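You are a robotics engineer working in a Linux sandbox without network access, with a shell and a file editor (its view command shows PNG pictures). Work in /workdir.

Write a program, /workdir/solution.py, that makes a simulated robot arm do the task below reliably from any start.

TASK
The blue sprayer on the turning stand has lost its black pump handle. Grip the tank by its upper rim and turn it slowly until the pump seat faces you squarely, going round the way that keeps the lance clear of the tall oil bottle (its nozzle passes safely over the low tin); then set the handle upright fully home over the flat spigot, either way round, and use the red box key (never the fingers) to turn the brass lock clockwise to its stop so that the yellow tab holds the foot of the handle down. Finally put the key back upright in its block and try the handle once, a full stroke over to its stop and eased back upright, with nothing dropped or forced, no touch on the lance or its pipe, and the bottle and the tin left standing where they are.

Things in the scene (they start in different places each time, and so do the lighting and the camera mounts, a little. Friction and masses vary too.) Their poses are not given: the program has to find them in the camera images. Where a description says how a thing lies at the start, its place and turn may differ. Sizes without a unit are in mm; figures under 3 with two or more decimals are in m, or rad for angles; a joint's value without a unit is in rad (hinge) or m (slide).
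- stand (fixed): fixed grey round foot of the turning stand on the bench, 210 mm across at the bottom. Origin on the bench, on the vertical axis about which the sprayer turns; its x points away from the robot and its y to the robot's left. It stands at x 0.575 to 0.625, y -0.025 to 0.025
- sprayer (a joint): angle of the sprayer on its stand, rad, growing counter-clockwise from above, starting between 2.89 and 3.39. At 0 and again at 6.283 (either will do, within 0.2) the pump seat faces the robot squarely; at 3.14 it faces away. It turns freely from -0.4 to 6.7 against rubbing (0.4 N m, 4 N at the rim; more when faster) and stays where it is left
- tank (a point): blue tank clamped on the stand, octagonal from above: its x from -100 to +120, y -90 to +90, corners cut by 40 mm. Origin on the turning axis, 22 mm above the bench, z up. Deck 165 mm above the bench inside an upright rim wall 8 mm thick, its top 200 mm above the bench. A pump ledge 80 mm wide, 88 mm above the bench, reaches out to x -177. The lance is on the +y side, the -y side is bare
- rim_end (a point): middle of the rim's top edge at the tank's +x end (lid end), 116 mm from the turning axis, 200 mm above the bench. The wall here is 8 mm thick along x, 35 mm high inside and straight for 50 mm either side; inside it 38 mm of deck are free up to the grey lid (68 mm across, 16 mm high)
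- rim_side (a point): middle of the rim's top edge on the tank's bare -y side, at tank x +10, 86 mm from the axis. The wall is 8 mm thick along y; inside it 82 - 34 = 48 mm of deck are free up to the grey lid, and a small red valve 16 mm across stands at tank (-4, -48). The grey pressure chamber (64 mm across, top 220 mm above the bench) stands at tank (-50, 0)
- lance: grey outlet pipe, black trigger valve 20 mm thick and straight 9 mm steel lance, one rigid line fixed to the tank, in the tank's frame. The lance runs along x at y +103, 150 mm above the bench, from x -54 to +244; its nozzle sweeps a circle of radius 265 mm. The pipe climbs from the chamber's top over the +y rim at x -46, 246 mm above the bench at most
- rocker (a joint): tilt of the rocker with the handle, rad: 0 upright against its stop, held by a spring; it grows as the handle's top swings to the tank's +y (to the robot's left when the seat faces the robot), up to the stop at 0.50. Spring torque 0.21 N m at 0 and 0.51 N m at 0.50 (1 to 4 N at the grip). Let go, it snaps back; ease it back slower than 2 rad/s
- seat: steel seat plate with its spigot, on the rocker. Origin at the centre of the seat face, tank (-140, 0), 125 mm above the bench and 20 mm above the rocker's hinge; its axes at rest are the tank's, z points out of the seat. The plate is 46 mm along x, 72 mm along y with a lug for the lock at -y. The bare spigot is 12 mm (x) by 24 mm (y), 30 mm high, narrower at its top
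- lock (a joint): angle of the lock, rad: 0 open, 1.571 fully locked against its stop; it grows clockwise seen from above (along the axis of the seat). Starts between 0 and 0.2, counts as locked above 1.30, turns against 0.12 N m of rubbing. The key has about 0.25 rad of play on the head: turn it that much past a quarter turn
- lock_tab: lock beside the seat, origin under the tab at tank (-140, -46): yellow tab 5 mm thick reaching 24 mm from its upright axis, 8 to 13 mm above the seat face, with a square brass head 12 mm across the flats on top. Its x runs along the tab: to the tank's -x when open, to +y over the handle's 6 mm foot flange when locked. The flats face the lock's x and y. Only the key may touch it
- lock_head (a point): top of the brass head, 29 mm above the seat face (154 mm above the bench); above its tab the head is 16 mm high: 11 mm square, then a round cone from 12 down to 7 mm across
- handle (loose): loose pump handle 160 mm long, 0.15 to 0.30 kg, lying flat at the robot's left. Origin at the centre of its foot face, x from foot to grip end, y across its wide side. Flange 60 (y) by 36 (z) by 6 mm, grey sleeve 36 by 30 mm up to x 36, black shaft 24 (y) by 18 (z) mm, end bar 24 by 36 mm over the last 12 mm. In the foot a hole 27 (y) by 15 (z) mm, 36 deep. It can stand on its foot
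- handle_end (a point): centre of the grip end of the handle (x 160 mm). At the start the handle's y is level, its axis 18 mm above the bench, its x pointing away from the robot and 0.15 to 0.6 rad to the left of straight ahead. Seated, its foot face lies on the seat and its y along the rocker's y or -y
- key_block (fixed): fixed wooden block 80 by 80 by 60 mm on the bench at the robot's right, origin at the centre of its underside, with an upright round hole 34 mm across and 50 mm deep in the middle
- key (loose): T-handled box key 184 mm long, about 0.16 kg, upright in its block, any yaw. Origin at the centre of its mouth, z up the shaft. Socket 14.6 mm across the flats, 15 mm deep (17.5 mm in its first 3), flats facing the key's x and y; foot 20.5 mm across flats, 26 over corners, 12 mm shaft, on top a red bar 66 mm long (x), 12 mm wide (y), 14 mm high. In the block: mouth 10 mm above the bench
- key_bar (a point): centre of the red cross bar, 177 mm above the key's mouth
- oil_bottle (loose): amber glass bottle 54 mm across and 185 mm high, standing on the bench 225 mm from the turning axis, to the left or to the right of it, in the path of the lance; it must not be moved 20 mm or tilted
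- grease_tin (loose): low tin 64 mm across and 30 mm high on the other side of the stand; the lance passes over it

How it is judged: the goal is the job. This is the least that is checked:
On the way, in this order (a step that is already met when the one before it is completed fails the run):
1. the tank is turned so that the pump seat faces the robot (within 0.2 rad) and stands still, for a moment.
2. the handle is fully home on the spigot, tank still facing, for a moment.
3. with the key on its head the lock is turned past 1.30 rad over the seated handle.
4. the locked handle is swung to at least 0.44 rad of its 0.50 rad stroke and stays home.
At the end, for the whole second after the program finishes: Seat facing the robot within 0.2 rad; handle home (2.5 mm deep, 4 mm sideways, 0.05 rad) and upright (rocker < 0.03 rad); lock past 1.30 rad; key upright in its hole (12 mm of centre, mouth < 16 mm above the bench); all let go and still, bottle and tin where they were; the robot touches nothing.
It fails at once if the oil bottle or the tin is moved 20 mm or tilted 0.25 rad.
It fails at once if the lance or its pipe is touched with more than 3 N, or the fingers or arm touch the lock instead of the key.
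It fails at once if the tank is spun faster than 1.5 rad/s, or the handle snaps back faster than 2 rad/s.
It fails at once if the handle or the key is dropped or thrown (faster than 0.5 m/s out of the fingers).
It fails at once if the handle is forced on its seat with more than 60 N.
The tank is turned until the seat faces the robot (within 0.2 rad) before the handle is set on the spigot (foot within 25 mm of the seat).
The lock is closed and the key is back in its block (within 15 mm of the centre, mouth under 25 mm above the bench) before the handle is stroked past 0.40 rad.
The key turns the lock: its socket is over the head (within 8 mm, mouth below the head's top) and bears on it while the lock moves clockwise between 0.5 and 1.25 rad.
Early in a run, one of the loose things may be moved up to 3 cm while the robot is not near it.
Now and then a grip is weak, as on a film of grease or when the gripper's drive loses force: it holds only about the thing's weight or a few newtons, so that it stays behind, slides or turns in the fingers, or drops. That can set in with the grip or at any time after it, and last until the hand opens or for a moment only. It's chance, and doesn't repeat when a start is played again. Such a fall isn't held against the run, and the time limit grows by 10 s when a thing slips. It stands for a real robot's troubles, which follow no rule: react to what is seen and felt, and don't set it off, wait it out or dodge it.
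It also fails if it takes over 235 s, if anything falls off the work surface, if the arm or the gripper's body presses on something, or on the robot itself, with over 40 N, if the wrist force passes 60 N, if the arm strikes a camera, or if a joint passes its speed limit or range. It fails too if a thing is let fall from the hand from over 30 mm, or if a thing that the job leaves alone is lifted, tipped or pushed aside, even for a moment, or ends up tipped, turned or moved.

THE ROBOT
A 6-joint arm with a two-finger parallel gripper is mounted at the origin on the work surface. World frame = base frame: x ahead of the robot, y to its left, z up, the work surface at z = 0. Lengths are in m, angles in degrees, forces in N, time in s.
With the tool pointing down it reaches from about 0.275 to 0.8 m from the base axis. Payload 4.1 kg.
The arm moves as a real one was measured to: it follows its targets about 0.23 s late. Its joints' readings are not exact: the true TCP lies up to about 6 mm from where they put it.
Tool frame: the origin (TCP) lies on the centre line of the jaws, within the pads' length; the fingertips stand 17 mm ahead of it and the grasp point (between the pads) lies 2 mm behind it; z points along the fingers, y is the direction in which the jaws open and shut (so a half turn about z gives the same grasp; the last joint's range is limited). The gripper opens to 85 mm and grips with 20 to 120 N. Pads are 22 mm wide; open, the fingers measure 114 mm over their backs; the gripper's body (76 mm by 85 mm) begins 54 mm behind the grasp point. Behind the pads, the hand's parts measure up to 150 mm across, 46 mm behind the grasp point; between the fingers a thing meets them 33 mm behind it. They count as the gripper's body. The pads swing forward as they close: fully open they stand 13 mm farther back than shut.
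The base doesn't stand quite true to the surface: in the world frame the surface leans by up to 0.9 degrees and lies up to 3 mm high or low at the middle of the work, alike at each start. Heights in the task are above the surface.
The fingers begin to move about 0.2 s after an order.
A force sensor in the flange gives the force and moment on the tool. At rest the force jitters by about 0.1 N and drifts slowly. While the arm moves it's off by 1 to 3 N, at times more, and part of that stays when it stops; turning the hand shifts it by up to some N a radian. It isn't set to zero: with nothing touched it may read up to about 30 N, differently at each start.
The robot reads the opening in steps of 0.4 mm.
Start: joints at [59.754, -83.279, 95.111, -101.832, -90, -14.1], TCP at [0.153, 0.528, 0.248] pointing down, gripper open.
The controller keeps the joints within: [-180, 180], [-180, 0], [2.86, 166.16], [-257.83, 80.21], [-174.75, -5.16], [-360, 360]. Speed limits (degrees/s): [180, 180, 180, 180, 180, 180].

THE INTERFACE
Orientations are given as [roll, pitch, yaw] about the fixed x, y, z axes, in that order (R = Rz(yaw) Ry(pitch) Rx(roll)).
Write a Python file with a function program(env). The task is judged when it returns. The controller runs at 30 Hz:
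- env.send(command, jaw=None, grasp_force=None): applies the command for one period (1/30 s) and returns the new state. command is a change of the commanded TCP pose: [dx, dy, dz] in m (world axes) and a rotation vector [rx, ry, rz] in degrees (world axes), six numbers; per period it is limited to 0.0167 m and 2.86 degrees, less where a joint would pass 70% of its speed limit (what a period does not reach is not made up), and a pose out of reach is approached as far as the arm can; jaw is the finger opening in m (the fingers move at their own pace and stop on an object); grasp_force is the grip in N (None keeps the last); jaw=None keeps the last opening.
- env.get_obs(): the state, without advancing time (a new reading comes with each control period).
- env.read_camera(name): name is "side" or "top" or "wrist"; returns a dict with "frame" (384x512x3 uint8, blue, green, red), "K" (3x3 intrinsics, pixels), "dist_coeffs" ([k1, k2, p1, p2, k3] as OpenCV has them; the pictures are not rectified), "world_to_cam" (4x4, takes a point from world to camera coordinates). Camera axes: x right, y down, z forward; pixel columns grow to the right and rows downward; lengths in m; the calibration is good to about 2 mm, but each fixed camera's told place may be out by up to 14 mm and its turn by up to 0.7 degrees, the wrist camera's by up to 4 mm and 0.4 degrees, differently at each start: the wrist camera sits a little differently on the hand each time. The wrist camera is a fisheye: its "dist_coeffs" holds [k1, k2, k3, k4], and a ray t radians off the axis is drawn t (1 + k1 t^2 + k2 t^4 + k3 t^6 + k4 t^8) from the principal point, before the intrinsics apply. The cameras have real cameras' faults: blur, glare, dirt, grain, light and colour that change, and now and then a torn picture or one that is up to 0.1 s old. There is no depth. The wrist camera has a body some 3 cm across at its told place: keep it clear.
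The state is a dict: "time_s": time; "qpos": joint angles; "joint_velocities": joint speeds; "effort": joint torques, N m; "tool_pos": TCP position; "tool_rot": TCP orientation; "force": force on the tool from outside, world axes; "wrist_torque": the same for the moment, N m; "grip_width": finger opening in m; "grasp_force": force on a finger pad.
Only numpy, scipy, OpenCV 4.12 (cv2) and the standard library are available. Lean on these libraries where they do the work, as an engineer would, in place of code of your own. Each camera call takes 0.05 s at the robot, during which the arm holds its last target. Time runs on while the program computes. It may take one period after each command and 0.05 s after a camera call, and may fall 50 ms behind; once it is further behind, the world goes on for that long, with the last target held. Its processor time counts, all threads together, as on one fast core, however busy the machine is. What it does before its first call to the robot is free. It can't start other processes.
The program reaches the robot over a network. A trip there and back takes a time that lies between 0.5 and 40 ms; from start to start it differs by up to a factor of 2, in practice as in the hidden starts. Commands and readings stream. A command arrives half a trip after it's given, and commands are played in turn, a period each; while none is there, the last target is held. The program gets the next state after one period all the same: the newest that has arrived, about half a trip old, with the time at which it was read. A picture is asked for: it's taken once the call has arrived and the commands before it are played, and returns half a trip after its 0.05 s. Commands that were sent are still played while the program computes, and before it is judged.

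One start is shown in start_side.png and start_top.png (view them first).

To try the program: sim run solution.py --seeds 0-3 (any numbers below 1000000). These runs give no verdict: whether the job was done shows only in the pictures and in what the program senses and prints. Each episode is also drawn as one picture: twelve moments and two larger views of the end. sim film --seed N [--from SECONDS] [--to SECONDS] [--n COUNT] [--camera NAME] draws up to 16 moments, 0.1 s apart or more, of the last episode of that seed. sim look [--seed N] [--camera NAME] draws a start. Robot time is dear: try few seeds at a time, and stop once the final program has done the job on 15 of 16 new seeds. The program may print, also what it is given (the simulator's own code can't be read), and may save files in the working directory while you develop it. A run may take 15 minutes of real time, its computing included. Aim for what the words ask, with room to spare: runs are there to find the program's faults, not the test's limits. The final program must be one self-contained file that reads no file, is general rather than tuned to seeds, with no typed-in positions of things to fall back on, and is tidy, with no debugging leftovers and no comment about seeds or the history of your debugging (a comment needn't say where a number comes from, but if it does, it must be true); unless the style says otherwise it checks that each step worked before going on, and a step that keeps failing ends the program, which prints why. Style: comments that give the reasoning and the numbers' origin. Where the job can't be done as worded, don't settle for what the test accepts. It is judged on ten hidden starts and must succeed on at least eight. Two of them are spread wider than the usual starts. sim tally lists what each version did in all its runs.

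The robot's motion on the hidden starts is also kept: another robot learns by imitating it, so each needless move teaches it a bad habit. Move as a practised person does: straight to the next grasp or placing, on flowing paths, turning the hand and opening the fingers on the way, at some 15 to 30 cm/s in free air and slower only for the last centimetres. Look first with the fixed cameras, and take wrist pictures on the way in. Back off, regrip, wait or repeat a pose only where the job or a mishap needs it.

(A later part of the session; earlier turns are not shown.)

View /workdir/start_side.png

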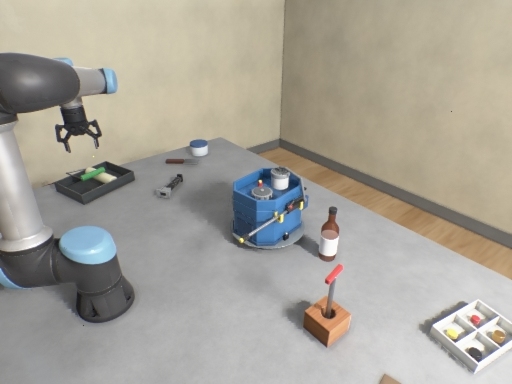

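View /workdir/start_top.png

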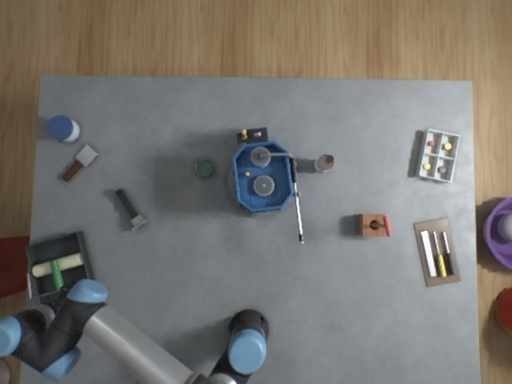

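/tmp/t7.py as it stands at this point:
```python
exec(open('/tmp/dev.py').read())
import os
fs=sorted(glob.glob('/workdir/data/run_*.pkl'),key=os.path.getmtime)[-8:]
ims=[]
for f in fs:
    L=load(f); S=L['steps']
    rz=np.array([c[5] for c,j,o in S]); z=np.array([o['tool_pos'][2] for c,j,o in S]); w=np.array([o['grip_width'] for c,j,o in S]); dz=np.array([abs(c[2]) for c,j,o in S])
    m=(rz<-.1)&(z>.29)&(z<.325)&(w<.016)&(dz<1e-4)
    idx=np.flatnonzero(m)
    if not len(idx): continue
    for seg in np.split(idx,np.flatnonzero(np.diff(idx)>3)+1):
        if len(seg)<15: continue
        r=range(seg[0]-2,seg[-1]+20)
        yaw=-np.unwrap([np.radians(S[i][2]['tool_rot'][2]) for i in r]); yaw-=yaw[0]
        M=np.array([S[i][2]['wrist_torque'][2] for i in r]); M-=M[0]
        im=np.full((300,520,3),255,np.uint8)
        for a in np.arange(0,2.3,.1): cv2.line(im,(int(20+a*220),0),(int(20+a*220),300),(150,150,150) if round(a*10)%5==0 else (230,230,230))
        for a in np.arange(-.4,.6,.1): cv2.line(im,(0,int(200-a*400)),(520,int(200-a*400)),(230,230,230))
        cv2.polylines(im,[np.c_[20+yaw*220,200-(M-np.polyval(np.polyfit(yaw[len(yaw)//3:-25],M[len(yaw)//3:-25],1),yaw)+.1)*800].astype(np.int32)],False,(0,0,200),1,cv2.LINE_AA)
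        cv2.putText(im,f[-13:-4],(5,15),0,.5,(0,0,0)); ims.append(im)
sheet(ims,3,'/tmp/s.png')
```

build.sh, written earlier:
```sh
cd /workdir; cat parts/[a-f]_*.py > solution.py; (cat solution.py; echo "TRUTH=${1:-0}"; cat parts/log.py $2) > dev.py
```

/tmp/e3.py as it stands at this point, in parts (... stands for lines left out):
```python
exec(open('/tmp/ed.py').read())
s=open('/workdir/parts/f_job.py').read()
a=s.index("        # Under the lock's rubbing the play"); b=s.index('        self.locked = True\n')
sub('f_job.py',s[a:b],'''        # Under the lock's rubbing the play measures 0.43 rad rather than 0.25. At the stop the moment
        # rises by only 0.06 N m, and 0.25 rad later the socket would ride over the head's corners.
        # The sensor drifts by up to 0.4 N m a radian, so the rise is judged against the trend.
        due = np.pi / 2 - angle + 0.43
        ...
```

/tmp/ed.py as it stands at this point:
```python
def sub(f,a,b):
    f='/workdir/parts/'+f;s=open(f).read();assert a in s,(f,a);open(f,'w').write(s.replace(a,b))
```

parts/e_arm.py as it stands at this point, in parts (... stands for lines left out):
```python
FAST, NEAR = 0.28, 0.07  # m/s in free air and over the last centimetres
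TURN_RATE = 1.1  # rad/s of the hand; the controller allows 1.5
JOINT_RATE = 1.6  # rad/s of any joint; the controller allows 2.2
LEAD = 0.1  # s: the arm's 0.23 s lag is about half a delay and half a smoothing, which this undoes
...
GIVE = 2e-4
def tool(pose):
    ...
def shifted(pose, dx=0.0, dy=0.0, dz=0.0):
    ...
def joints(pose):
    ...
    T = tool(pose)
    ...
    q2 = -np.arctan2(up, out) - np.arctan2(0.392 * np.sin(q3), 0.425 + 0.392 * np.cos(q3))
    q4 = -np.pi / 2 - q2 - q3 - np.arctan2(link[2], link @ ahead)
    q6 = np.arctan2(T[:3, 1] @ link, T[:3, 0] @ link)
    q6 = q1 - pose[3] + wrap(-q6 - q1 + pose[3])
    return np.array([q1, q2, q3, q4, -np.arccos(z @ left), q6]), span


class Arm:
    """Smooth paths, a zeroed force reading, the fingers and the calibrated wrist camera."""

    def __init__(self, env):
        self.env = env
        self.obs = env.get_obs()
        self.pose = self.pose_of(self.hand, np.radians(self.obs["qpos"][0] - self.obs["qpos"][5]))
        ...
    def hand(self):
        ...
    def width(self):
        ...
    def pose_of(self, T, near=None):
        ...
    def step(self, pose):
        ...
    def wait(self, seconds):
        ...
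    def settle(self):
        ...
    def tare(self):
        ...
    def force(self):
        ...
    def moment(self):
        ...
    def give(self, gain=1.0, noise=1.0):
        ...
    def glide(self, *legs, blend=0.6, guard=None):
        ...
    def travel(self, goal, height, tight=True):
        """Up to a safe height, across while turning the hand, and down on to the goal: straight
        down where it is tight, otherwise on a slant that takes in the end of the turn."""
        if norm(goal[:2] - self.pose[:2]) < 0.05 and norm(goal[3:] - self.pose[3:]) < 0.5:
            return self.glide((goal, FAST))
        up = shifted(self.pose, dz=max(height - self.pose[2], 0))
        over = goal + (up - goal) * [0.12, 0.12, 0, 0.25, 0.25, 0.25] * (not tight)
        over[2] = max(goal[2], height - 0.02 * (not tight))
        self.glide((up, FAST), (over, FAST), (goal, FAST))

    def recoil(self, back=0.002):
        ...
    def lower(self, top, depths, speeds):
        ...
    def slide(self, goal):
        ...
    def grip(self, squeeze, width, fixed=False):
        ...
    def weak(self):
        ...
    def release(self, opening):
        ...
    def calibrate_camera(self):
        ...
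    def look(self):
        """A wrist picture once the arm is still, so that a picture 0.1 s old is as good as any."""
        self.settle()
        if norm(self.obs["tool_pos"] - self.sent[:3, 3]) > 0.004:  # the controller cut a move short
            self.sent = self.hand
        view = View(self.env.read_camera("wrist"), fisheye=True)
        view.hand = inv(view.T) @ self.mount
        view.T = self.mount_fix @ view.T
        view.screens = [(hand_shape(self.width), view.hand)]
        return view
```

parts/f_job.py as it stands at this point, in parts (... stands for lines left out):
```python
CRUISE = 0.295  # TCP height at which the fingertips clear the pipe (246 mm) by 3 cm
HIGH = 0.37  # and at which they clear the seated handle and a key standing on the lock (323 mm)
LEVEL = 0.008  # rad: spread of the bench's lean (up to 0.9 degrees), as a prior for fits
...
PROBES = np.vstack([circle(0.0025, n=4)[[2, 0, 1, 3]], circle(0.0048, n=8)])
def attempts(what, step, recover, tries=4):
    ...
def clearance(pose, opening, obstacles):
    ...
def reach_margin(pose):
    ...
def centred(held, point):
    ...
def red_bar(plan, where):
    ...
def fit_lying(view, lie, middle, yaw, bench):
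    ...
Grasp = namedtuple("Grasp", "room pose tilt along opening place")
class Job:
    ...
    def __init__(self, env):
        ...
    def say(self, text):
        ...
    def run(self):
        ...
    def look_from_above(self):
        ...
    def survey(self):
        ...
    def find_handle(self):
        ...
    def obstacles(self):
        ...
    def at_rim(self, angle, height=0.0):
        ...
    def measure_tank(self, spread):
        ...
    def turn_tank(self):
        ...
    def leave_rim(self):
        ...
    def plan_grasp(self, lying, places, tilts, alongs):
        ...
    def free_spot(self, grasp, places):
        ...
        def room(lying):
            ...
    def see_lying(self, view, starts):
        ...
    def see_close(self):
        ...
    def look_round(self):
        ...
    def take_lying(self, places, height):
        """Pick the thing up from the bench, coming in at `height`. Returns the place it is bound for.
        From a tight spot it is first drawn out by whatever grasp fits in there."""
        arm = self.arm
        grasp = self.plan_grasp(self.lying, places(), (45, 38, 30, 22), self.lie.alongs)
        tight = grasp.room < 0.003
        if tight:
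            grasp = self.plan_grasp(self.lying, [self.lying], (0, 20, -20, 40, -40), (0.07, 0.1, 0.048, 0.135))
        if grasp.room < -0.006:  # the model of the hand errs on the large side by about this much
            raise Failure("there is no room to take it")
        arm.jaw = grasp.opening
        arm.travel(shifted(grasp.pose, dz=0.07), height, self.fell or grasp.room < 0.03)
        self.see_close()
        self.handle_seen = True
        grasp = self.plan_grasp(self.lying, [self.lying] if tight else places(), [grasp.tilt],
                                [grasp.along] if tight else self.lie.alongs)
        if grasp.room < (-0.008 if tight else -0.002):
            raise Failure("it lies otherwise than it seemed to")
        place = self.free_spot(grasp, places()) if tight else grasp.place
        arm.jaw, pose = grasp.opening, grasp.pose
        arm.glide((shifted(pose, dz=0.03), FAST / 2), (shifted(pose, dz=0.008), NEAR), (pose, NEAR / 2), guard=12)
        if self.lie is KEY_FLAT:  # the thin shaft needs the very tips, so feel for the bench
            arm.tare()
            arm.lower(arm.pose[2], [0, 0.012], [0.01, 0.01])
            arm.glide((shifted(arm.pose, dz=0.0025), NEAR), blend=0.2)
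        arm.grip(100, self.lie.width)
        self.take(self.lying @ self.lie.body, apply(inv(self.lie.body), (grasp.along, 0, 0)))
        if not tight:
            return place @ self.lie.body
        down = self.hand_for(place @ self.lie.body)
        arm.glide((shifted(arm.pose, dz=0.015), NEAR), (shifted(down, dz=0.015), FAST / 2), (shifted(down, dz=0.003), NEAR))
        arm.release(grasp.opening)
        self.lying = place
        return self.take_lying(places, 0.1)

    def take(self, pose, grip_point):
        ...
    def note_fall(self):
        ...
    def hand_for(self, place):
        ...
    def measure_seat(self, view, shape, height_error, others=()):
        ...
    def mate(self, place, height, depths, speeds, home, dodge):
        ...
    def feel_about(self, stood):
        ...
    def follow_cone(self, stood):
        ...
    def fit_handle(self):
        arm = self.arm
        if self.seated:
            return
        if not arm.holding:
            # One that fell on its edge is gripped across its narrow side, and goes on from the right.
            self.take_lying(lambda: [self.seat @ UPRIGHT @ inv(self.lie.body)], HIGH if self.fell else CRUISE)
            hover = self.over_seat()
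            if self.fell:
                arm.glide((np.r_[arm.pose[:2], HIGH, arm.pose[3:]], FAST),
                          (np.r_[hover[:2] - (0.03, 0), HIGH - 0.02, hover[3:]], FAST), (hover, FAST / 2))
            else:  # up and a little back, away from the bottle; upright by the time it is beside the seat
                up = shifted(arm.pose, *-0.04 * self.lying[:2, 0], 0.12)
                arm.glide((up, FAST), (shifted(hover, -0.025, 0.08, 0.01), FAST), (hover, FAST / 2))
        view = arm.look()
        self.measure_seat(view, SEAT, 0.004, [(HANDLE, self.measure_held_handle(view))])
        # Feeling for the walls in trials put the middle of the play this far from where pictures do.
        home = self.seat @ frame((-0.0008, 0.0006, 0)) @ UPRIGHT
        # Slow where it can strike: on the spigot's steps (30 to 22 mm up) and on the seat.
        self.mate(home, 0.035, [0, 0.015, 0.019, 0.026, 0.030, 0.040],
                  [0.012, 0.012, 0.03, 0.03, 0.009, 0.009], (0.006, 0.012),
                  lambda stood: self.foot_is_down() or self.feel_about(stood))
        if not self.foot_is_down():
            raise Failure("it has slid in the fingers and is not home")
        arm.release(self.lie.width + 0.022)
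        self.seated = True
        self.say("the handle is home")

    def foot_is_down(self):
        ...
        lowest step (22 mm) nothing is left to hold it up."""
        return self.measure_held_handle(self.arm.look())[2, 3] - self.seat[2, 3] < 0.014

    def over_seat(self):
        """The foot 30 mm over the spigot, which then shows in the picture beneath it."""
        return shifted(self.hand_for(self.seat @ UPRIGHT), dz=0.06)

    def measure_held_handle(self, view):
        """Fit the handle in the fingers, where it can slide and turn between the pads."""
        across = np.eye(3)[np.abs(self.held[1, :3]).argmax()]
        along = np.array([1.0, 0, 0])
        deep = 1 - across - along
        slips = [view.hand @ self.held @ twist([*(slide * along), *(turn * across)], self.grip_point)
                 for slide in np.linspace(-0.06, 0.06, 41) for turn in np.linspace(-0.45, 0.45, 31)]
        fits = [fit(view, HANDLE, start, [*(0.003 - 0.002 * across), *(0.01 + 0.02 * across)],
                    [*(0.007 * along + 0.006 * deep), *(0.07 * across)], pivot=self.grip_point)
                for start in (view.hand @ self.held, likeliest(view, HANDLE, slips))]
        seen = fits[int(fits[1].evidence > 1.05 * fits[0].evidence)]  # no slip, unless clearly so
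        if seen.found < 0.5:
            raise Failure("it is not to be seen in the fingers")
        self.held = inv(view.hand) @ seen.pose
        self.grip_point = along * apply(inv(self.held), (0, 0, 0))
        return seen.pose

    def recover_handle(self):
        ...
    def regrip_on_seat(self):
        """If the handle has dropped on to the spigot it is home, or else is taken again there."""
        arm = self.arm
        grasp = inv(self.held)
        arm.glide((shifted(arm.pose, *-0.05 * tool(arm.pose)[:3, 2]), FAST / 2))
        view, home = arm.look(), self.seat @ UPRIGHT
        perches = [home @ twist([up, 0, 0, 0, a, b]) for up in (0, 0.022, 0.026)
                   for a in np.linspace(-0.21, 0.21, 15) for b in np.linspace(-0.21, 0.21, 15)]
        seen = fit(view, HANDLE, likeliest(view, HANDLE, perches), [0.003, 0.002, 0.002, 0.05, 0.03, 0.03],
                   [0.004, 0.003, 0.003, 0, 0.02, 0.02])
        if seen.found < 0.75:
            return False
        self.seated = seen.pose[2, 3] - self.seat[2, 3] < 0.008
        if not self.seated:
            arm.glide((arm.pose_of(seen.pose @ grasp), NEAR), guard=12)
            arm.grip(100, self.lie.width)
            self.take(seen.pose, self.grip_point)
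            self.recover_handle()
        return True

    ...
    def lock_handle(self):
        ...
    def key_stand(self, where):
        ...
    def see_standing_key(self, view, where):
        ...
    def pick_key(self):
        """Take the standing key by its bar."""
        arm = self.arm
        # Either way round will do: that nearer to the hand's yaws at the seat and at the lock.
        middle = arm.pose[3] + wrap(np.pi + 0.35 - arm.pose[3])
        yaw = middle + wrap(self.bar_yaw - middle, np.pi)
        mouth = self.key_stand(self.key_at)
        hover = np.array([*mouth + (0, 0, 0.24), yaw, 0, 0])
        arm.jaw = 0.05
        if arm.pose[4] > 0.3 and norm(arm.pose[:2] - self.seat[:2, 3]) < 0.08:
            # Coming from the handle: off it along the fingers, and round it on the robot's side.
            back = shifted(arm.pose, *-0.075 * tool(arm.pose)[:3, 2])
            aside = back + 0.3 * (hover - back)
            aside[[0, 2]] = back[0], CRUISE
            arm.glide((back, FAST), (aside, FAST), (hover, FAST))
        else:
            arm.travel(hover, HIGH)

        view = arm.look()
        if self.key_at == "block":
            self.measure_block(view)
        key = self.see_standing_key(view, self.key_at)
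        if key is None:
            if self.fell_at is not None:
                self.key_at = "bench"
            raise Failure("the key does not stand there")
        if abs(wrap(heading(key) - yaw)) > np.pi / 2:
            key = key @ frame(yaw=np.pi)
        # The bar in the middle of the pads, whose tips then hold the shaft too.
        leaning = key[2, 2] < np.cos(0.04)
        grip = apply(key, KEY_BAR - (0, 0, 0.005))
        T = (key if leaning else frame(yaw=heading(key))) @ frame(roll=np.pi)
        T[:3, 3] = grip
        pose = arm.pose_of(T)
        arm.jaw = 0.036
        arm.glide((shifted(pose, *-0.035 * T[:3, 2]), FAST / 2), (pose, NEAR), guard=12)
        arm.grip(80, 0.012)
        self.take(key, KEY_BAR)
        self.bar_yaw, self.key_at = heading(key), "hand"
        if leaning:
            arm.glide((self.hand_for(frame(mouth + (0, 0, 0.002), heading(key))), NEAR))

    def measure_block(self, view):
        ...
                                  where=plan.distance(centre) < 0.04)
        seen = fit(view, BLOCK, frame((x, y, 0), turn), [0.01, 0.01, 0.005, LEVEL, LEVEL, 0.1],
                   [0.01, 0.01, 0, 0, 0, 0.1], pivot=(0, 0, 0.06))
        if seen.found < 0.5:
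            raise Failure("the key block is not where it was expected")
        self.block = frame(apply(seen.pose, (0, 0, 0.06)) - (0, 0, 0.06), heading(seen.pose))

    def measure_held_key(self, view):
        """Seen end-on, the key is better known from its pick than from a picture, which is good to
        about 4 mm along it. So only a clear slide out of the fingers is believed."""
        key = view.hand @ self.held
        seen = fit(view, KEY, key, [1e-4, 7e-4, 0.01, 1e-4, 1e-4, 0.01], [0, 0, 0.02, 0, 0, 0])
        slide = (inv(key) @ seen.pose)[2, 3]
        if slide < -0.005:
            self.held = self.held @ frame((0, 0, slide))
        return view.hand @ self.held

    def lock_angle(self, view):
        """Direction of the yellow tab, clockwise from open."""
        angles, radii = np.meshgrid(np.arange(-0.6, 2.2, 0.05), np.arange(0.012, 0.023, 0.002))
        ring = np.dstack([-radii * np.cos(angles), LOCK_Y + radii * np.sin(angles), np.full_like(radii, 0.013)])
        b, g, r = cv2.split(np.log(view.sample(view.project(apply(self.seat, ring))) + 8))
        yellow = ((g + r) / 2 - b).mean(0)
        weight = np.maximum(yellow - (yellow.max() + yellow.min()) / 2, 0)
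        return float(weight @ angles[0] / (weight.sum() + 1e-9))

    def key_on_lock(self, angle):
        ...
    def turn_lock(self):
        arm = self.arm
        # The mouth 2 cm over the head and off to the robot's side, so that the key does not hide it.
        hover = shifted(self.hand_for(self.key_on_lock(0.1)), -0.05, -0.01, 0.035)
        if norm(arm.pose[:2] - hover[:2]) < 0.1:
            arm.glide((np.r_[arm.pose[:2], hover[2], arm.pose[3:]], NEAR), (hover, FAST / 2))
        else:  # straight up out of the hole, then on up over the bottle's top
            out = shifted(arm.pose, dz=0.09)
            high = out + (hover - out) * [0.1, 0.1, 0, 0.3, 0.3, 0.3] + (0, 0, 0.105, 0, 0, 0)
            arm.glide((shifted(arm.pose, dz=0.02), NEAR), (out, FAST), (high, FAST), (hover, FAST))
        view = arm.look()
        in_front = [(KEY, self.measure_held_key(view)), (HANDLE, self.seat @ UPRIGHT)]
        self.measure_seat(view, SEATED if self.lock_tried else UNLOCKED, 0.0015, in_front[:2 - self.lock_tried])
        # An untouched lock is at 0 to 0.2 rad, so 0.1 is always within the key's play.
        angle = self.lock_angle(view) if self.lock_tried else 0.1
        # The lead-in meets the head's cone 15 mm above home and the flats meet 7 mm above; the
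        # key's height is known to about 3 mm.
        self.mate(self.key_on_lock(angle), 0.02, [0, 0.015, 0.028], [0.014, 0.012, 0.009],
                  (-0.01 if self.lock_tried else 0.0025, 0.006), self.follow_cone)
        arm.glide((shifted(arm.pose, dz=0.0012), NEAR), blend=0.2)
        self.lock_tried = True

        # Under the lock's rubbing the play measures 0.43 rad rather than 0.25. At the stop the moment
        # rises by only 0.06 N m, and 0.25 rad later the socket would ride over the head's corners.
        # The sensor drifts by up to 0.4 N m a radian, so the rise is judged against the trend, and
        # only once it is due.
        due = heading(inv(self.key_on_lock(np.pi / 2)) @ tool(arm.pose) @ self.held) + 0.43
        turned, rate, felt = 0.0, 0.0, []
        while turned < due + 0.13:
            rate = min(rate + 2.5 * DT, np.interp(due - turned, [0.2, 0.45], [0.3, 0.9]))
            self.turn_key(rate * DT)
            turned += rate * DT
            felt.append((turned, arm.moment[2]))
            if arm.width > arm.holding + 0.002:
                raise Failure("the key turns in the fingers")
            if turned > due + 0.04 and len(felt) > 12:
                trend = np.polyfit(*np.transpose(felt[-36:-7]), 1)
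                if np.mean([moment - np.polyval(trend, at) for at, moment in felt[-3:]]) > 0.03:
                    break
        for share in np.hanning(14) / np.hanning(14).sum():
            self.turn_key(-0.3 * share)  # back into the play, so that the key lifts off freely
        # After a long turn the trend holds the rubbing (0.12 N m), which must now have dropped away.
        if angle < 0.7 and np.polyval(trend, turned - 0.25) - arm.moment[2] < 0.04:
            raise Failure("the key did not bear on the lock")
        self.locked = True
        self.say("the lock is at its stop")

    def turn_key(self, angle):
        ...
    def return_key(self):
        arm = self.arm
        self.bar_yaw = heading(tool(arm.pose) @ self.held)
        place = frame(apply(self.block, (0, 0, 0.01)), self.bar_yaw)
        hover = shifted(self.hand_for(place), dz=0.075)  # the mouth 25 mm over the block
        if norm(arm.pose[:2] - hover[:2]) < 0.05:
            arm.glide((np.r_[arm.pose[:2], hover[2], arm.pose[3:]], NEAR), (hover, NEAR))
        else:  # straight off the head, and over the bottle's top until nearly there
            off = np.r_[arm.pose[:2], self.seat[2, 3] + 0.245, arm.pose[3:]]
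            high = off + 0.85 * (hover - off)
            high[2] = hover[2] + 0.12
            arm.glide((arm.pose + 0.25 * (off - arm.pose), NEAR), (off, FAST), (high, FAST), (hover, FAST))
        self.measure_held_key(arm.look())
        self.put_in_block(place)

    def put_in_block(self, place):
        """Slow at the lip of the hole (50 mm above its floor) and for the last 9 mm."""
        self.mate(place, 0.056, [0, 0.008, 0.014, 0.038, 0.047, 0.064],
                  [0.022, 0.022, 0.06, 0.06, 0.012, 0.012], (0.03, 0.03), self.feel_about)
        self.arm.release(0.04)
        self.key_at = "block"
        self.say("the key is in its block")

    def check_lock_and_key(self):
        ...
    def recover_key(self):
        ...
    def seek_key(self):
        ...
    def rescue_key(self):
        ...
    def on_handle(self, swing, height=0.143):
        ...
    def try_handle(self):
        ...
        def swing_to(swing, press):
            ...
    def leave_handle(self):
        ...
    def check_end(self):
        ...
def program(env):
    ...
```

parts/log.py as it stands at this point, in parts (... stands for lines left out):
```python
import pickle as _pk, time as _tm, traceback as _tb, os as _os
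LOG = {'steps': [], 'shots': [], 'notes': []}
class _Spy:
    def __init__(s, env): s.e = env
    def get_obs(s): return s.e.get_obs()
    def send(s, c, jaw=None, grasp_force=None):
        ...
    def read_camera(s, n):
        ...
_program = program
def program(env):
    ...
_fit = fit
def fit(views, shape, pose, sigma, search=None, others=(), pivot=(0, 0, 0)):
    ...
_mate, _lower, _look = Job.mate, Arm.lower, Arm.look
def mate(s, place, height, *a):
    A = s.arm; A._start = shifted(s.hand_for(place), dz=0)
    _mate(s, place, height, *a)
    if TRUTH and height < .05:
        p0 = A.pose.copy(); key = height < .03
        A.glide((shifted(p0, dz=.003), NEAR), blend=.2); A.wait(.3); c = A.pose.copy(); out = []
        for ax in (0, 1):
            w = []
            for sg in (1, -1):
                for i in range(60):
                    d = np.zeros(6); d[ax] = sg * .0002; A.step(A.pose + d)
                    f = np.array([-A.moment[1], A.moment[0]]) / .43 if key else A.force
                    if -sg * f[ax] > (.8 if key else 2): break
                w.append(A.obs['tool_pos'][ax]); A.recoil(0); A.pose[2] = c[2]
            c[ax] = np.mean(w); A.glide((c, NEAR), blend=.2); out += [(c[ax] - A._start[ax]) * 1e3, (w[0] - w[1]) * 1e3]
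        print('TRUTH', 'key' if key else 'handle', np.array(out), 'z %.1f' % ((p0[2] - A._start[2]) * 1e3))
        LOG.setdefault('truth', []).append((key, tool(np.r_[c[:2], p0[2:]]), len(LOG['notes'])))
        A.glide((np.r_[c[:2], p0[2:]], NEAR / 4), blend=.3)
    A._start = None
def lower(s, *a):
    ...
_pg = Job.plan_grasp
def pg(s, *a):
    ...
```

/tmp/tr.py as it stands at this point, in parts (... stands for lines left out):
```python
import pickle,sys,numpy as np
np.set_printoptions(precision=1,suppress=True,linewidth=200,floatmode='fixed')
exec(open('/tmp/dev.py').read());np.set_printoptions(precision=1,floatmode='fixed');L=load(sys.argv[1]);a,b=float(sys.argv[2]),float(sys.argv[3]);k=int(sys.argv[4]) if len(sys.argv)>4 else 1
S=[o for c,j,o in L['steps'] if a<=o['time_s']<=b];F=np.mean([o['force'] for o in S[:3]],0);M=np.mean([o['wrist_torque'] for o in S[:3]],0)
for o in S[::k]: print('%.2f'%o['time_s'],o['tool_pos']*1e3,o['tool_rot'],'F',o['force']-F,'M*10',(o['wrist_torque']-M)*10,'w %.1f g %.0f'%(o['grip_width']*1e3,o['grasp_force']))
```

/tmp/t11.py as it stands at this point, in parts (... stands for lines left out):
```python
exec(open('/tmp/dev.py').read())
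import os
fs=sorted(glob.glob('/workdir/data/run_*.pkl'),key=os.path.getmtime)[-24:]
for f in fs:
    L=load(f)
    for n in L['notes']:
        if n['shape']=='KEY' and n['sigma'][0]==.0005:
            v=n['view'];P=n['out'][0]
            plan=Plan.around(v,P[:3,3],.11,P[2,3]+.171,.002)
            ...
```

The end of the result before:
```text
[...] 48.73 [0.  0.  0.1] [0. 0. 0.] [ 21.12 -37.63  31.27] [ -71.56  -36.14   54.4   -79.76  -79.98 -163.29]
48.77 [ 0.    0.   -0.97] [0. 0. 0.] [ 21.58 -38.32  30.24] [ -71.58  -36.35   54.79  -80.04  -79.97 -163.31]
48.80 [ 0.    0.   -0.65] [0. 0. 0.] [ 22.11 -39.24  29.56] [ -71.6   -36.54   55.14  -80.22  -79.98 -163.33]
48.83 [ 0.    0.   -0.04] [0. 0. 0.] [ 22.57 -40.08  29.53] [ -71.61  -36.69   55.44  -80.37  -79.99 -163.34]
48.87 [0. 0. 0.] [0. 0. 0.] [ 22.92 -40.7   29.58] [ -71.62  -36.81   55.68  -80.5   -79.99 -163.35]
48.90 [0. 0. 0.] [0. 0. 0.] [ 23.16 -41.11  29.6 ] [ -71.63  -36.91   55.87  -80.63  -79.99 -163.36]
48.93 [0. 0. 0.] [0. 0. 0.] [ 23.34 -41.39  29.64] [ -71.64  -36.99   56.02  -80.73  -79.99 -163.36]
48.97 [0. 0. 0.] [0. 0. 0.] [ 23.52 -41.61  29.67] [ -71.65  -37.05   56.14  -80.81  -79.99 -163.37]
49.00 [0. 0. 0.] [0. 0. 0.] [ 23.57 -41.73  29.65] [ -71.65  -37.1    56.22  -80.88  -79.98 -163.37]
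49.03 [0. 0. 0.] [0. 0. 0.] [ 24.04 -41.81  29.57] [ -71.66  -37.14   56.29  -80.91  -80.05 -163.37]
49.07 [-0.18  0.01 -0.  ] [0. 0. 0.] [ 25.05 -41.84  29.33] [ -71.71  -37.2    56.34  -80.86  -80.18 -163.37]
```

```bash
cd /workdir && cat > /tmp/e8.py <<'E'
exec(open('/tmp/ed.py').read())
def between(f,a,b):
    s=open('/workdir/parts/'+f).read(); i=s.index(a); return s[i:s.index(b,i)]
sub('e_arm.py','''class Arm:''','''def within_reach(pose):
    """The pose, drawn in and down until the arm is 3 cm short of full stretch."""
    while joints(pose)[1] > 0.787:
        pose = shifted(pose, *-0.003 * pose[:2] / norm(pose[:2]), -0.004)
    return pose


class Arm:''')
sub('e_arm.py','self.glide((up, FAST), (over, FAST), (goal, FAST))','self.glide((within_reach(up), FAST), (within_reach(over), FAST), (goal, FAST))')
sub('e_arm.py','''> 0.004:  # the controller cut a move short
            self.sent = self.hand
''','''> 0.003:  # the controller cut a move short
            self.sent, self.pose = self.hand, self.pose_of(self.hand)
''')
sub('f_job.py','arm.grip(100, self.lie.width)\n        self.take(self.lying','arm.grip(100, self.lie.width, fixed=self.lie is KEY_FLAT)\n        self.take(self.lying')
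sub('f_job.py',between('f_job.py','    def measure_held_key','    def lock_angle'),'''    def key_slide(self, view):
        """How far the key may have slid out of the fingers. Seen end-on, that can be a centimetre
        wrong, so it only widens the stretch over which the key is lowered by feel."""
        key = view.hand @ self.held
        seen = fit(view, KEY, key, [1e-4, 7e-4, 0.01, 1e-4, 1e-4, 0.01], [0, 0, 0.02, 0, 0, 0])
        slide = -(inv(key) @ seen.pose)[2, 3]
        return min(slide, 0.02) if slide > 0.004 else 0.0

''')
sub('f_job.py','in_front = [(KEY, self.measure_held_key(view)), (HANDLE','slide = self.key_slide(view)\n        in_front = [(KEY, view.hand @ self.held), (HANDLE')
sub('f_job.py','''0.02, [0, 0.015, 0.028], [0.014, 0.012, 0.009],
                  (-0.01 if self.lock_tried else 0.0025, 0.006), self.follow_cone)''','''0.02 + slide, [0, 0.015, 0.028 + slide], [0.014, 0.012, 0.009],
                  (-0.01 if self.lock_tried else 0.0025, 0.006 + slide), self.follow_cone)''')
sub('f_job.py',between('f_job.py','        self.measure_held_key(arm.look())','        self.arm.release(0.04)'),'''        self.put_in_block(place, self.key_slide(arm.look()))

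    def put_in_block(self, place, slide=0.0):
        """Slow at the lip of the hole (50 mm above its floor) and for the last 9 mm."""
        self.mate(place, 0.056 + slide, [0, 0.008 + slide, 0.014 + slide, 0.038, 0.047, 0.064 + slide],
                  [0.022, 0.022, 0.06, 0.06, 0.012, 0.012], (0.03, 0.03), self.feel_about)
''')
sub('f_job.py',between('f_job.py','        """The foot 30 mm over the spigot','    def measure_held_handle'),'''        """The foot 6 cm over the spigot, which then shows in the picture beneath it, and which the
        foot clears even if the handle has slid most of the way through the fingers."""
        return shifted(self.hand_for(self.seat @ UPRIGHT), dz=0.09)

''')
sub('f_job.py','np.linspace(-0.06, 0.06, 41)','np.linspace(-0.069, 0.036, 36)')
sub('f_job.py','(shifted(hover, -0.025, 0.08, 0.01), FAST)','(shifted(hover, -0.025, 0.08), FAST)')
sub('log.py','height < .05:','height < .05 and False:') if False else None
E
python3 /tmp/e8.py; sh build.sh
cat > /tmp/t12.py <<'E'
exec(open('/tmp/dev.py').read())
import os
for f in sys.argv[1:]:
    L=load(f)
    if 'obst' not in L: continue
    O=L['obst'];S=L['steps'];A=Arm.__new__(Arm);A.pose=np.zeros(6)
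    groups={'lance/pipe':O[5:-5],'bottle':O[-5:-4],'tin':O[-4:-3]}
    t0=next(n['view'].obs['time_s'] for n in L['notes'][5:] if n['shape']=='TANK')
    out={k:(9,0) for k in groups};span=0
    for c,j,o in S[::2]:
        p=A.pose_of(handT(o),np.radians(o['qpos'][0]-o['qpos'][5]));span=max(span,joints(p)[1])
        for k,g in groups.items():
            if k!='lance/pipe' or o['time_s']>t0-.5: out[k]=min(out[k],(clearance(p,o['grip_width'],g),o['time_s']))
    print(f,{k:'%.0f@%.1f'%(1e3*a,t) for k,(a,t) in out.items()},'span %.3f'%span)
E
python3 /tmp/t12.py 219807156 219815655 219914220 220182770 220186330 220200069 220414295 220416141 220457353
sim run dev.py --seeds 32-39 > /tmp/out.txt; grep -v "^ *peaks\|printed\|drawn" /tmp/out.txt; grep peaks /tmp/out.txt | cut -c75-
```

```text
219807156 {'lance/pipe': '33@16.1', 'bottle': '31@19.5', 'tin': '170@8.5'} span 0.754
219815655 {'lance/pipe': '12@25.4', 'bottle': '144@34.2', 'tin': '79@25.5'} span 0.697
219914220 {'lance/pipe': '60@103.4', 'bottle': '147@11.2', 'tin': '147@15.8'} span 0.767
220182770 {'lance/pipe': '37@12.2', 'bottle': '26@14.4', 'tin': '165@8.1'} span 0.730
220186330 {'lance/pipe': '29@17.6', 'bottle': '102@54.6', 'tin': '58@15.6'} span 0.745
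220200069 {'lance/pipe': '55@12.7', 'bottle': '68@53.6', 'tin': '168@8.7'} span 0.701
220414295 {'lance/pipe': '15@11.0', 'bottle': '28@25.4', 'tin': '169@12.4'} span 0.662
220416141 {'lance/pipe': '44@12.4', 'bottle': '57@16.0', 'tin': '164@8.3'} span 0.700
220457353 {'lance/pipe': '47@12.5', 'bottle': '69@16.2', 'tin': '163@8.4'} span 0.817
seed 32: ran (55.06 s, 1.04 s of it while the program computed)
     10.8 s  the seat faces the robot, -0.01 rad off
          plan room 0.020 tilt 45 along 0.090 open 0.046 [375.19 315.43  18.  ] 0.26 0.024 0.008
          plan room 0.021 tilt 45 along 0.090 open 0.046 [376.12 312.17  22.7 ] 0.29 0.024 0.008
     23.3    lower True [0.05 0.01 3.12] F [-1.28  0.43  7.73] M [ 0.03 -0.96  0.08]
     23.8 s  the handle is home
     34.5    lower True [ 0.14 -0.06 -0.5 ] F [-0.32  0.14 12.11] M [0.05 0.39 0.02]
     38.3 s  the lock is at its stop
     43.9    lower True [ 0.16 -0.15 -0.65] F [-1.22  0.87 12.76] M [0.37 0.28 0.01]
     44.3 s  the key is in its block
     46.7 s  the tab stands at 1.54 rad
     50.6 s  stroke of 0.52 rad
     53.6 s  done: the seat is -0.02 rad off, the tab at 1.53 rad
    LOG data/run_220955876.pkl
seed 33: ran (56.31 s, 0.89 s of it while the program computed)
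     10.7 s  the seat faces the robot, -0.01 rad off
          plan room 0.042 tilt 45 along 0.090 open 0.046 [328.08 368.82  18.  ] 0.34 0.024 0.008
          plan room 0.048 tilt 45 along 0.090 open 0.046 [325.94 363.68  22.51] 0.39 0.024 0.008
     22.8    lower True [0.11 0.   2.99] F [-1.46  0.23  8.78] M [-0.   -1.05  0.01]
     23.3 s  the handle is home
     33.6    lower True [ 0.11 -0.07 11.33] F [ 0.2  -0.4   9.32] M [-0.21  0.28 -0.  ]
     34.7    lower True [-0.01 -2.11  4.7 ] F [-0.    0.15 11.73] M [-0.02  0.3  -0.  ]
     35.4    lower True [-1.9  -2.26  4.69] F [ 0.9   0.14 11.64] M [-0.04  0.03 -0.01]
     39.2 s  the lock is at its stop
     44.8    lower True [ 0.15 -0.12  2.18] F [-0.99  1.06 12.93] M [0.4  0.27 0.  ]
     45.2 s  the key is in its block
     47.9 s  the tab stands at 1.53 rad
     51.8 s  stroke of 0.52 rad
     54.8 s  done: the seat is -0.01 rad off, the tab at 1.51 rad
    LOG data/run_220959011.pkl
seed 34: ran (54.22 s, 0.97 s of it while the program computed)
     11.3 s  the seat faces the robot, +0.00 rad off
          plan room 0.061 tilt 45 along 0.090 open 0.046 [425.02 383.4   18.  ] 0.02 0.024 0.008
          plan room 0.061 tilt 45 along 0.090 open 0.046 [422.27 388.15  22.16] 0.01 0.024 0.008
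     23.6    lower True [0.07 0.02 4.13] F [-2.44  1.8  10.01] M [ 0.32 -0.94  0.3 ]
     24.1 s  the handle is home
     34.3    lower True [ 0.05 -0.03  2.29] F [-0.34 -0.16 10.17] M [0.06 0.25 0.  ]
     38.1 s  the lock is at its stop
     43.4    lower True [ 0.17 -0.2  -0.57] F [-0.57  1.07 14.88] M [0.46 0.3  0.  ]
     43.8 s  the key is in its block
     45.9 s  the tab stands at 1.46 rad
     49.8 s  stroke of 0.52 rad
     52.8 s  done: the seat is +0.01 rad off, the tab at 1.49 rad
    LOG data/run_220955160.pkl
seed 35: ran (53.49 s, 0.88 s of it while the program computed)
     11.6 s  the seat faces the robot, +0.00 rad off
          plan room 0.070 tilt 45 along 0.090 open 0.046 [442.64 312.8   18.  ] -0.06 0.024 0.008
          plan room 0.070 tilt 45 along 0.090 open 0.046 [445.83 299.58  21.21] 0.02 0.024 0.008
     23.7    lower True [ 0.07 -0.02  3.49] F [-1.51  1.74  8.05] M [ 0.23 -1.11  0.25]
     24.3 s  the handle is home
     33.8    lower True [ 0.05 -0.07  1.92] F [-0.45  0.22 10.29] M [0.09 0.28 0.  ]
     37.6 s  the lock is at its stop
     42.8    lower True [ 0.07 -0.08 -0.06] F [-0.67  0.61 11.29] M [ 0.33  0.28 -0.  ]
     43.2 s  the key is in its block
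     45.2 s  the tab stands at 1.55 rad
     49.1 s  stroke of 0.52 rad
     52.1 s  done: the seat is +0.01 rad off, the tab at 1.55 rad
    LOG data/run_220953022.pkl
seed 36: ran (53.45 s, 0.63 s of it while the program computed)
     10.8 s  the seat faces the robot, +0.00 rad off
          plan room 0.026 tilt 45 along 0.090 open 0.046 [330.52 362.4   18.  ] 0.02 0.024 0.008
          plan room 0.038 tilt 45 along 0.090 open 0.046 [326.93 353.03  22.99] 0.12 0.024 0.008
     23.1    lower True [0.12 0.   3.93] F [-1.64  0.49  9.09] M [ 0.13 -1.07  0.07]
     23.6 s  the handle is home
     33.1    lower True [ 0.08 -0.04  2.32] F [-0.11  0.46 10.68] M [0.03 0.29 0.01]
     37.0 s  the lock is at its stop
     42.4    lower True [ 0.18 -0.12 -0.59] F [-0.83  1.24 14.17] M [0.39 0.31 0.  ]
     42.8 s  the key is in its block
     45.0 s  the tab stands at 1.51 rad
     49.0 s  stroke of 0.53 rad
     52.0 s  done: the seat is -0.01 rad off, the tab at 1.54 rad
    LOG data/run_221087147.pkl
seed 37: ran (79.87 s, 1.02 s of it while the program computed)
     11.3 s  the seat faces the robot, -0.02 rad off
          plan room 0.090 tilt 45 along 0.090 open 0.046 [305.92 261.06  18.  ] 0.74 0.024 0.008
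          plan room 0.090 tilt 45 along 0.090 open 0.046 [305.9  257.09  22.26] 0.76 0.024 0.008
    fitting the handle: it slipped out of the fingers; trying again
          plan room 0.090 tilt 45 along 0.090 open 0.046 [305.9  257.09  22.26] 0.76 0.024 0.008
          plan room 0.090 tilt 45 along 0.090 open 0.046 [306.   256.97  22.33] 0.78 0.024 0.008
     28.3    lower True [ 0.18 -0.05  4.33] F [-1.42  0.87  9.04] M [-0.   -1.42  0.12]
     28.9 s  the handle is home
     37.6    lower True [ 0.11 -0.06  6.28] F [-0.13  0.33 11.28] M [ 0.1   0.27 -0.01]
     38.2    lower True [-1.66  1.27  6.28] F [ 0.27 -0.04 11.17] M [-0.    0.02 -0.01]
     38.9    lower True [-2.63  2.18  6.28] F [ 1.37 -1.23  9.58] M [-0.46 -0.51 -0.  ]
     39.5    lower True [-0.72  0.29  6.27] F [-0.13  0.88 11.66] M [ 0.16  0.28 -0.01]
     40.1    lower True [-2.32  1.65  6.3 ] F [ 1.5  -0.81  9.75] M [-0.33 -0.46 -0.  ]
     40.8    lower True [-0.54  0.06  6.26] F [ 0.14  0.7  11.41] M [ 0.14  0.26 -0.01]
     41.5    lower True [-2.08  1.42  6.29] F [ 1.52 -1.27 10.01] M [-0.33 -0.43  0.  ]
     42.3    lower True [-0.34 -0.19  6.28] F [ 0.12  1.49 10.98] M [ 0.15  0.25 -0.01]
     43.1    lower True [-1.92  1.16  6.32] F [ 1.17 -1.52  9.77] M [-0.33 -0.43 -0.01]
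     43.9    lower True [-0.16 -0.45  6.29] F [-0.12  1.27 10.87] M [ 0.14  0.24 -0.01]
     44.8    lower True [-1.75  0.93  6.31] F [ 1.32 -1.58 10.39] M [-0.33 -0.4  -0.01]
     45.8    lower True [-0.1  -0.67  6.28] F [-0.1   1.76 10.75] M [ 0.15  0.17 -0.01]
     46.7    lower True [-1.53  0.67  6.31] F [ 0.47 -2.38  9.97] M [-0.34 -0.34  0.01]
    locking the handle: it would not go on; trying again
     51.7    lower True [ 0.11 -0.21  2.12] F [-0.88  0.97 13.91] M [0.36 0.25 0.  ]
     52.1 s  the key is in its block
     60.0    lower True [ 0.09 -0.09  2.35] F [-1.04  0.55 10.4 ] M [ 0.1   0.29 -0.01]
     63.8 s  the lock is at its stop
     69.1    lower True [ 0.12 -0.16 -0.28] F [-1.15  1.   14.31] M [0.55 0.27 0.01]
     69.5 s  the key is in its block
     71.5 s  the tab stands at 1.52 rad
     75.4 s  stroke of 0.52 rad
     78.4 s  done: the seat is -0.02 rad off, the tab at 1.51 rad
    LOG data/run_221163750.pkl
seed 38: ran (55.19 s, 0.81 s of it while the program computed)
     11.2 s  the seat faces the robot, +0.00 rad off
          plan room 0.060 tilt 45 along 0.090 open 0.046 [371.69 402.93  18.  ] 0.26 0.024 0.008
          plan room 0.060 tilt 45 along 0.090 open 0.046 [364.36 397.1   22.47] 0.30 0.024 0.008
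     23.4    lower True [ 0.05 -0.01  4.06] F [-1.25  0.49  7.97] M [ 0.1  -1.02  0.12]
     24.0 s  the handle is home
     34.8    lower True [ 0.11 -0.15  2.09] F [-0.77 -0.71 11.8 ] M [-0.15  0.38 -0.01]
     38.6 s  the lock is at its stop
     44.1    lower True [ 0.08 -0.09 -0.41] F [ 0.48  1.28 12.75] M [0.43 0.07 0.02]
     44.5 s  the key is in its block
     46.8 s  the tab stands at 1.53 rad
     50.7 s  stroke of 0.52 rad
     53.8 s  done: the seat is +0.01 rad off, the tab at 1.56 rad
    LOG data/run_221073000.pkl
seed 39: ran (54.08 s, 0.77 s of it while the program computed)
     10.6 s  the seat faces the robot, -0.00 rad off
          plan room 0.048 tilt 45 along 0.090 open 0.046 [350.79 332.65  18.  ] 0.50 0.024 0.008
          plan room 0.048 tilt 45 along 0.090 open 0.046 [354.51 336.4   23.27] 0.56 0.024 0.008
     22.6    lower True [0.05 0.02 3.12] F [-1.56  0.78  7.7 ] M [ 0.08 -0.88  0.13]
     23.1 s  the handle is home
     33.6    lower True [ 0.11 -0.03  0.13] F [-0.65  0.01 11.14] M [0.02 0.33 0.01]
     37.4 s  the lock is at its stop
     43.0    lower True [ 0.12 -0.1   0.07] F [-0.77  0.24 12.55] M [0.39 0.33 0.02]
     43.4 s  the key is in its block
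     45.8 s  the tab stands at 1.57 rad
     49.7 s  stroke of 0.52 rad
     52.7 s  done: the seat is +0.00 rad off, the tab at 1.55 rad
    LOG data/run_221083360.pkl
8 run
: {'wrist_N': 22.02, 'joint_speed': 0.51}
: {'wrist_N': 23.41, 'joint_speed': 0.5}
: {'wrist_N': 21.82, 'joint_speed': 0.44}
: {'wrist_N': 22.58, 'joint_speed': 0.48}
: {'wrist_N': 18.33, 'joint_speed': 0.48}
: {'wrist_N': 19.74, 'joint_speed': 0.46}
: {'wrist_N': 23.22, 'joint_speed': 0.41}
: {'wrist_N': 23.32, 'joint_speed': 0.5}
```

```bash
cd /workdir && cat > /tmp/t13.py <<'E'
exec(open('/tmp/dev.py').read())
import os
R=[]
for f in sorted(glob.glob('/workdir/data/run_*.pkl'),key=os.path.getmtime)[-32:]:
    L=load(f);N=L['notes'];S=L['steps']
    g=lambda s:[n for n in N if n['shape']==s]
    if not(g('SEATED') and len(g('BLOCK'))==1 and len(g('SEAT'))==1 and len(g('TANK'))==5): continue
    z=lambda n:n['out'][0][2,3]*1e3
    t=np.array([o['time_s'] for c,j,o in S]);Z=np.array([o['tool_pos'][2] for c,j,o in S])*1e3;W=np.array([o['grip_width'] for c,j,o in S]);P=np.array([o['tool_pos'] for c,j,o in S])
    tb,tu,ts=[g(s)[0]['view'].obs['time_s'] for s in('BLOCK','UNLOCKED','SEAT')]
    i=np.flatnonzero((t>tb)&(W<.013))[0]; zg=Z[i+2]
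    zl=Z[(t>tu)&(t<tu+7)].min()
    zb=Z[(t>tu+7)&(W<.013)].min()
    zh=Z[(t>ts)&(W<.03)&(t<tb)].min()
    key=[n for n in g('KEY') if n['sigma'][0]==.0005][0]
    r=[apply(g('TANK')[-1]['out'][0],(0,0,.2))[2]*1e3-200,z(g('SEAT')[0])-125,z(g('UNLOCKED')[0])-125,z(g('SEATED')[0])-125,z(g('BLOCK')[0]),z(key)-10,zg-182,zl-zg-129,zb-zg,zh-215,g('SEAT')[0]['view'].obs['tool_pos'][2]*1e3]
    R.append(r);print(f[-13:-4],np.array(r))
print('tank seat unl seated block key grip | lock-grip-129, back-grip, handle-215');R=np.array(R);print(R.mean(0),R.std(0),sep='\n')
E
python3 /tmp/t13.py
```

```text
219306117 [  3.82   5.09   4.01   4.01   2.34   2.4    2.53   0.35  -0.28   2.75 278.48]
219308550 [  5.38   4.57   3.24   3.22   3.15   2.67   2.79   0.44  -0.25   3.28 280.02]
219311119 [  3.58   4.     2.54   2.47   2.49   1.98   2.13   0.01  -0.26 -12.65 263.34]
219323072 [  4.12   3.1    2.74   2.63   4.4    3.73   3.87  -0.3   -2.31   3.58 278.74]
219515433 [  3.87   3.49   1.79   1.78   2.03   1.74   1.86   0.53  -0.32   3.45 278.59]
219807156 [  5.26   4.     1.69   1.75   2.38   1.9    2.03   0.5   -0.24   3.4  279.93]
219815655 [  3.88   2.15   1.03   1.04   1.99   1.7    1.84   0.5   -0.35  13.3  288.86]
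220416141 [  3.66   2.91   1.74   1.75   2.97   2.59   2.76  -0.04  -0.28   2.59 278.3 ]
220953022 [  2.53   0.12   0.24   0.16   2.34   2.27   2.42  -0.5   -0.28   2.18 307.29]
220955160 [  4.45   0.94   0.4    0.51   2.8    2.27   2.43  -0.01  -0.35   2.63 309.11]
220955876 [  3.94   2.3    2.17   2.18   1.81   1.2    1.33   0.11  -0.34   4.15 308.54]
220959011 [  3.92   2.98   2.44   2.48   4.15   3.9    4.08   2.81   2.14   4.34 308.64]
221073000 [  3.81   0.33   1.06   1.09   3.     2.56   2.72   0.17  -0.29   2.5  308.5 ]
221083360 [  4.4    2.57   2.18   2.16   1.7    1.77   1.92   0.17  -0.28   4.47 309.02]
221087147 [  4.32   1.41   1.41   1.51   3.94   3.39   3.53  -0.05  -0.31   3.02 309.03]
tank seat unl seated block key grip | lock-grip-129, back-grip, handle-215
[  4.06   2.66   1.91   1.91   2.77   2.4    2.55   0.31  -0.27   2.87 292.43]
[ 0.66  1.44  0.99  0.97  0.82  0.75  0.75  0.73  0.82  4.89 15.86]
```

```bash
cd /workdir && cat > /tmp/e9.py <<'E'
exec(open('/tmp/ed.py').read())
sub('f_job.py','frame((-0.0008, 0.0006, 0)) @ UPRIGHT','frame((-0.0008, 0.0006, 0.003)) @ UPRIGHT')
sub('f_job.py',"# Feeling for the walls in trials put the middle of the play this far from where pictures do.","# Feeling for the walls and the seat in trials put home this far from where the pictures do.")
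sub('f_job.py','''        # The bar in the middle of the pads''','''        if self.key_at == "block":
            # The bench was felt to be equally high (within 0.5 mm) under the block and the stand.
            # Reckoning the seat's height from the key's then cancels the camera's error.
            self.seat[2, 3] = key[2, 3] - 0.010 + SEAT_ON_TANK[2, 3]
        # The bar in the middle of the pads''')
sub('f_job.py','SEATED if self.lock_tried else UNLOCKED, 0.0015,','SEATED if self.lock_tried else UNLOCKED, 0.0002,')
sub('f_job.py','(-0.01 if self.lock_tried else 0.0025, 0.006 + slide)','(-0.01 if self.lock_tried else 0.004, 0.0062 + slide)')
sub('f_job.py','''the flats meet 7 mm above; the
        # key's height is known to about 3 mm.''','''the flats meet 7.5 mm above; the key
        # may sit 3 mm low in the fingers unnoticed.''')
E
python3 /tmp/e9.py; sh build.sh; python3 /tmp/t7.py 2>/dev/null
cat > /tmp/t14.py <<'E'
exec(open('/tmp/dev.py').read())
import os
LOCK=Shape([box(-24,0,-6.5,6.5,8,13,"lhs"),box(-6,6,-6,6,13,24,"hs")],.001)
for f in sorted(glob.glob('/workdir/data/run_*.pkl'),key=os.path.getmtime)[-8:]:
    L=load(f);N=L['notes'];key=[n for n in N if n['shape']=='KEY' and n['sigma'][0]==.0005][-1];u=[n for n in N if n['shape']=='UNLOCKED'][-1]
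    P=u['pose'].copy();P[2,3]=key['out'][0][2,3]+.115
    r=refit(u,pose=P,sigma=[.01,.01,.0002,LEVEL,LEVEL,.03],search=[.012,.012,.0003,0,0,0]);print(f[-13:-4],(r.pose-u['out'][0])[:3,3]*1e3,end=' ')
    for n in [n for n in N if n['shape']=='SEATED']:
        J=Job.__new__(Job);J.seat=frame(r.pose[:3,3],heading(r.pose));J.measure_seat(n['view'],SEATED,.0007);a=J.lock_angle(n['view'])
        q=fit(n['view'],LOCK,J.seat@frame((0,LOCK_Y,0),-a),[.002,.002,.0005,1e-3,1e-3,.2],[.003,.003,0,0,0,.2],[(HANDLE,J.seat@UPRIGHT)])
        print('%.2f/%.2f'%(a,-heading(inv(J.seat)@q.pose)),end=' ')
    print()
E
python3 /tmp/t14.py
```

View /tmp/s.png

```text
220953022 [-0.68 -0.42  2.02] 1.55/1.58 1.54/1.61 
220955160 [-1.11 -0.29  1.86] 1.46/1.60 1.48/1.62 
220955876 [ 0.31  0.2  -0.97] 1.54/1.65 1.52/1.63 
220959011 [-0.45 -0.61  1.44] 1.52/1.61 1.51/1.59 
221073000 [-0.41 -0.28  1.5 ] 1.53/1.61 1.55/1.59 
221083360 [ 0.17  0.09 -0.41] 1.58/1.62 1.55/1.57 
221087147 [-0.58 -0.24  1.96] 1.51/1.59 1.53/1.62 
221163750 [-0.71 -0.43  2.01] 1.52/1.66 1.50/1.60
```

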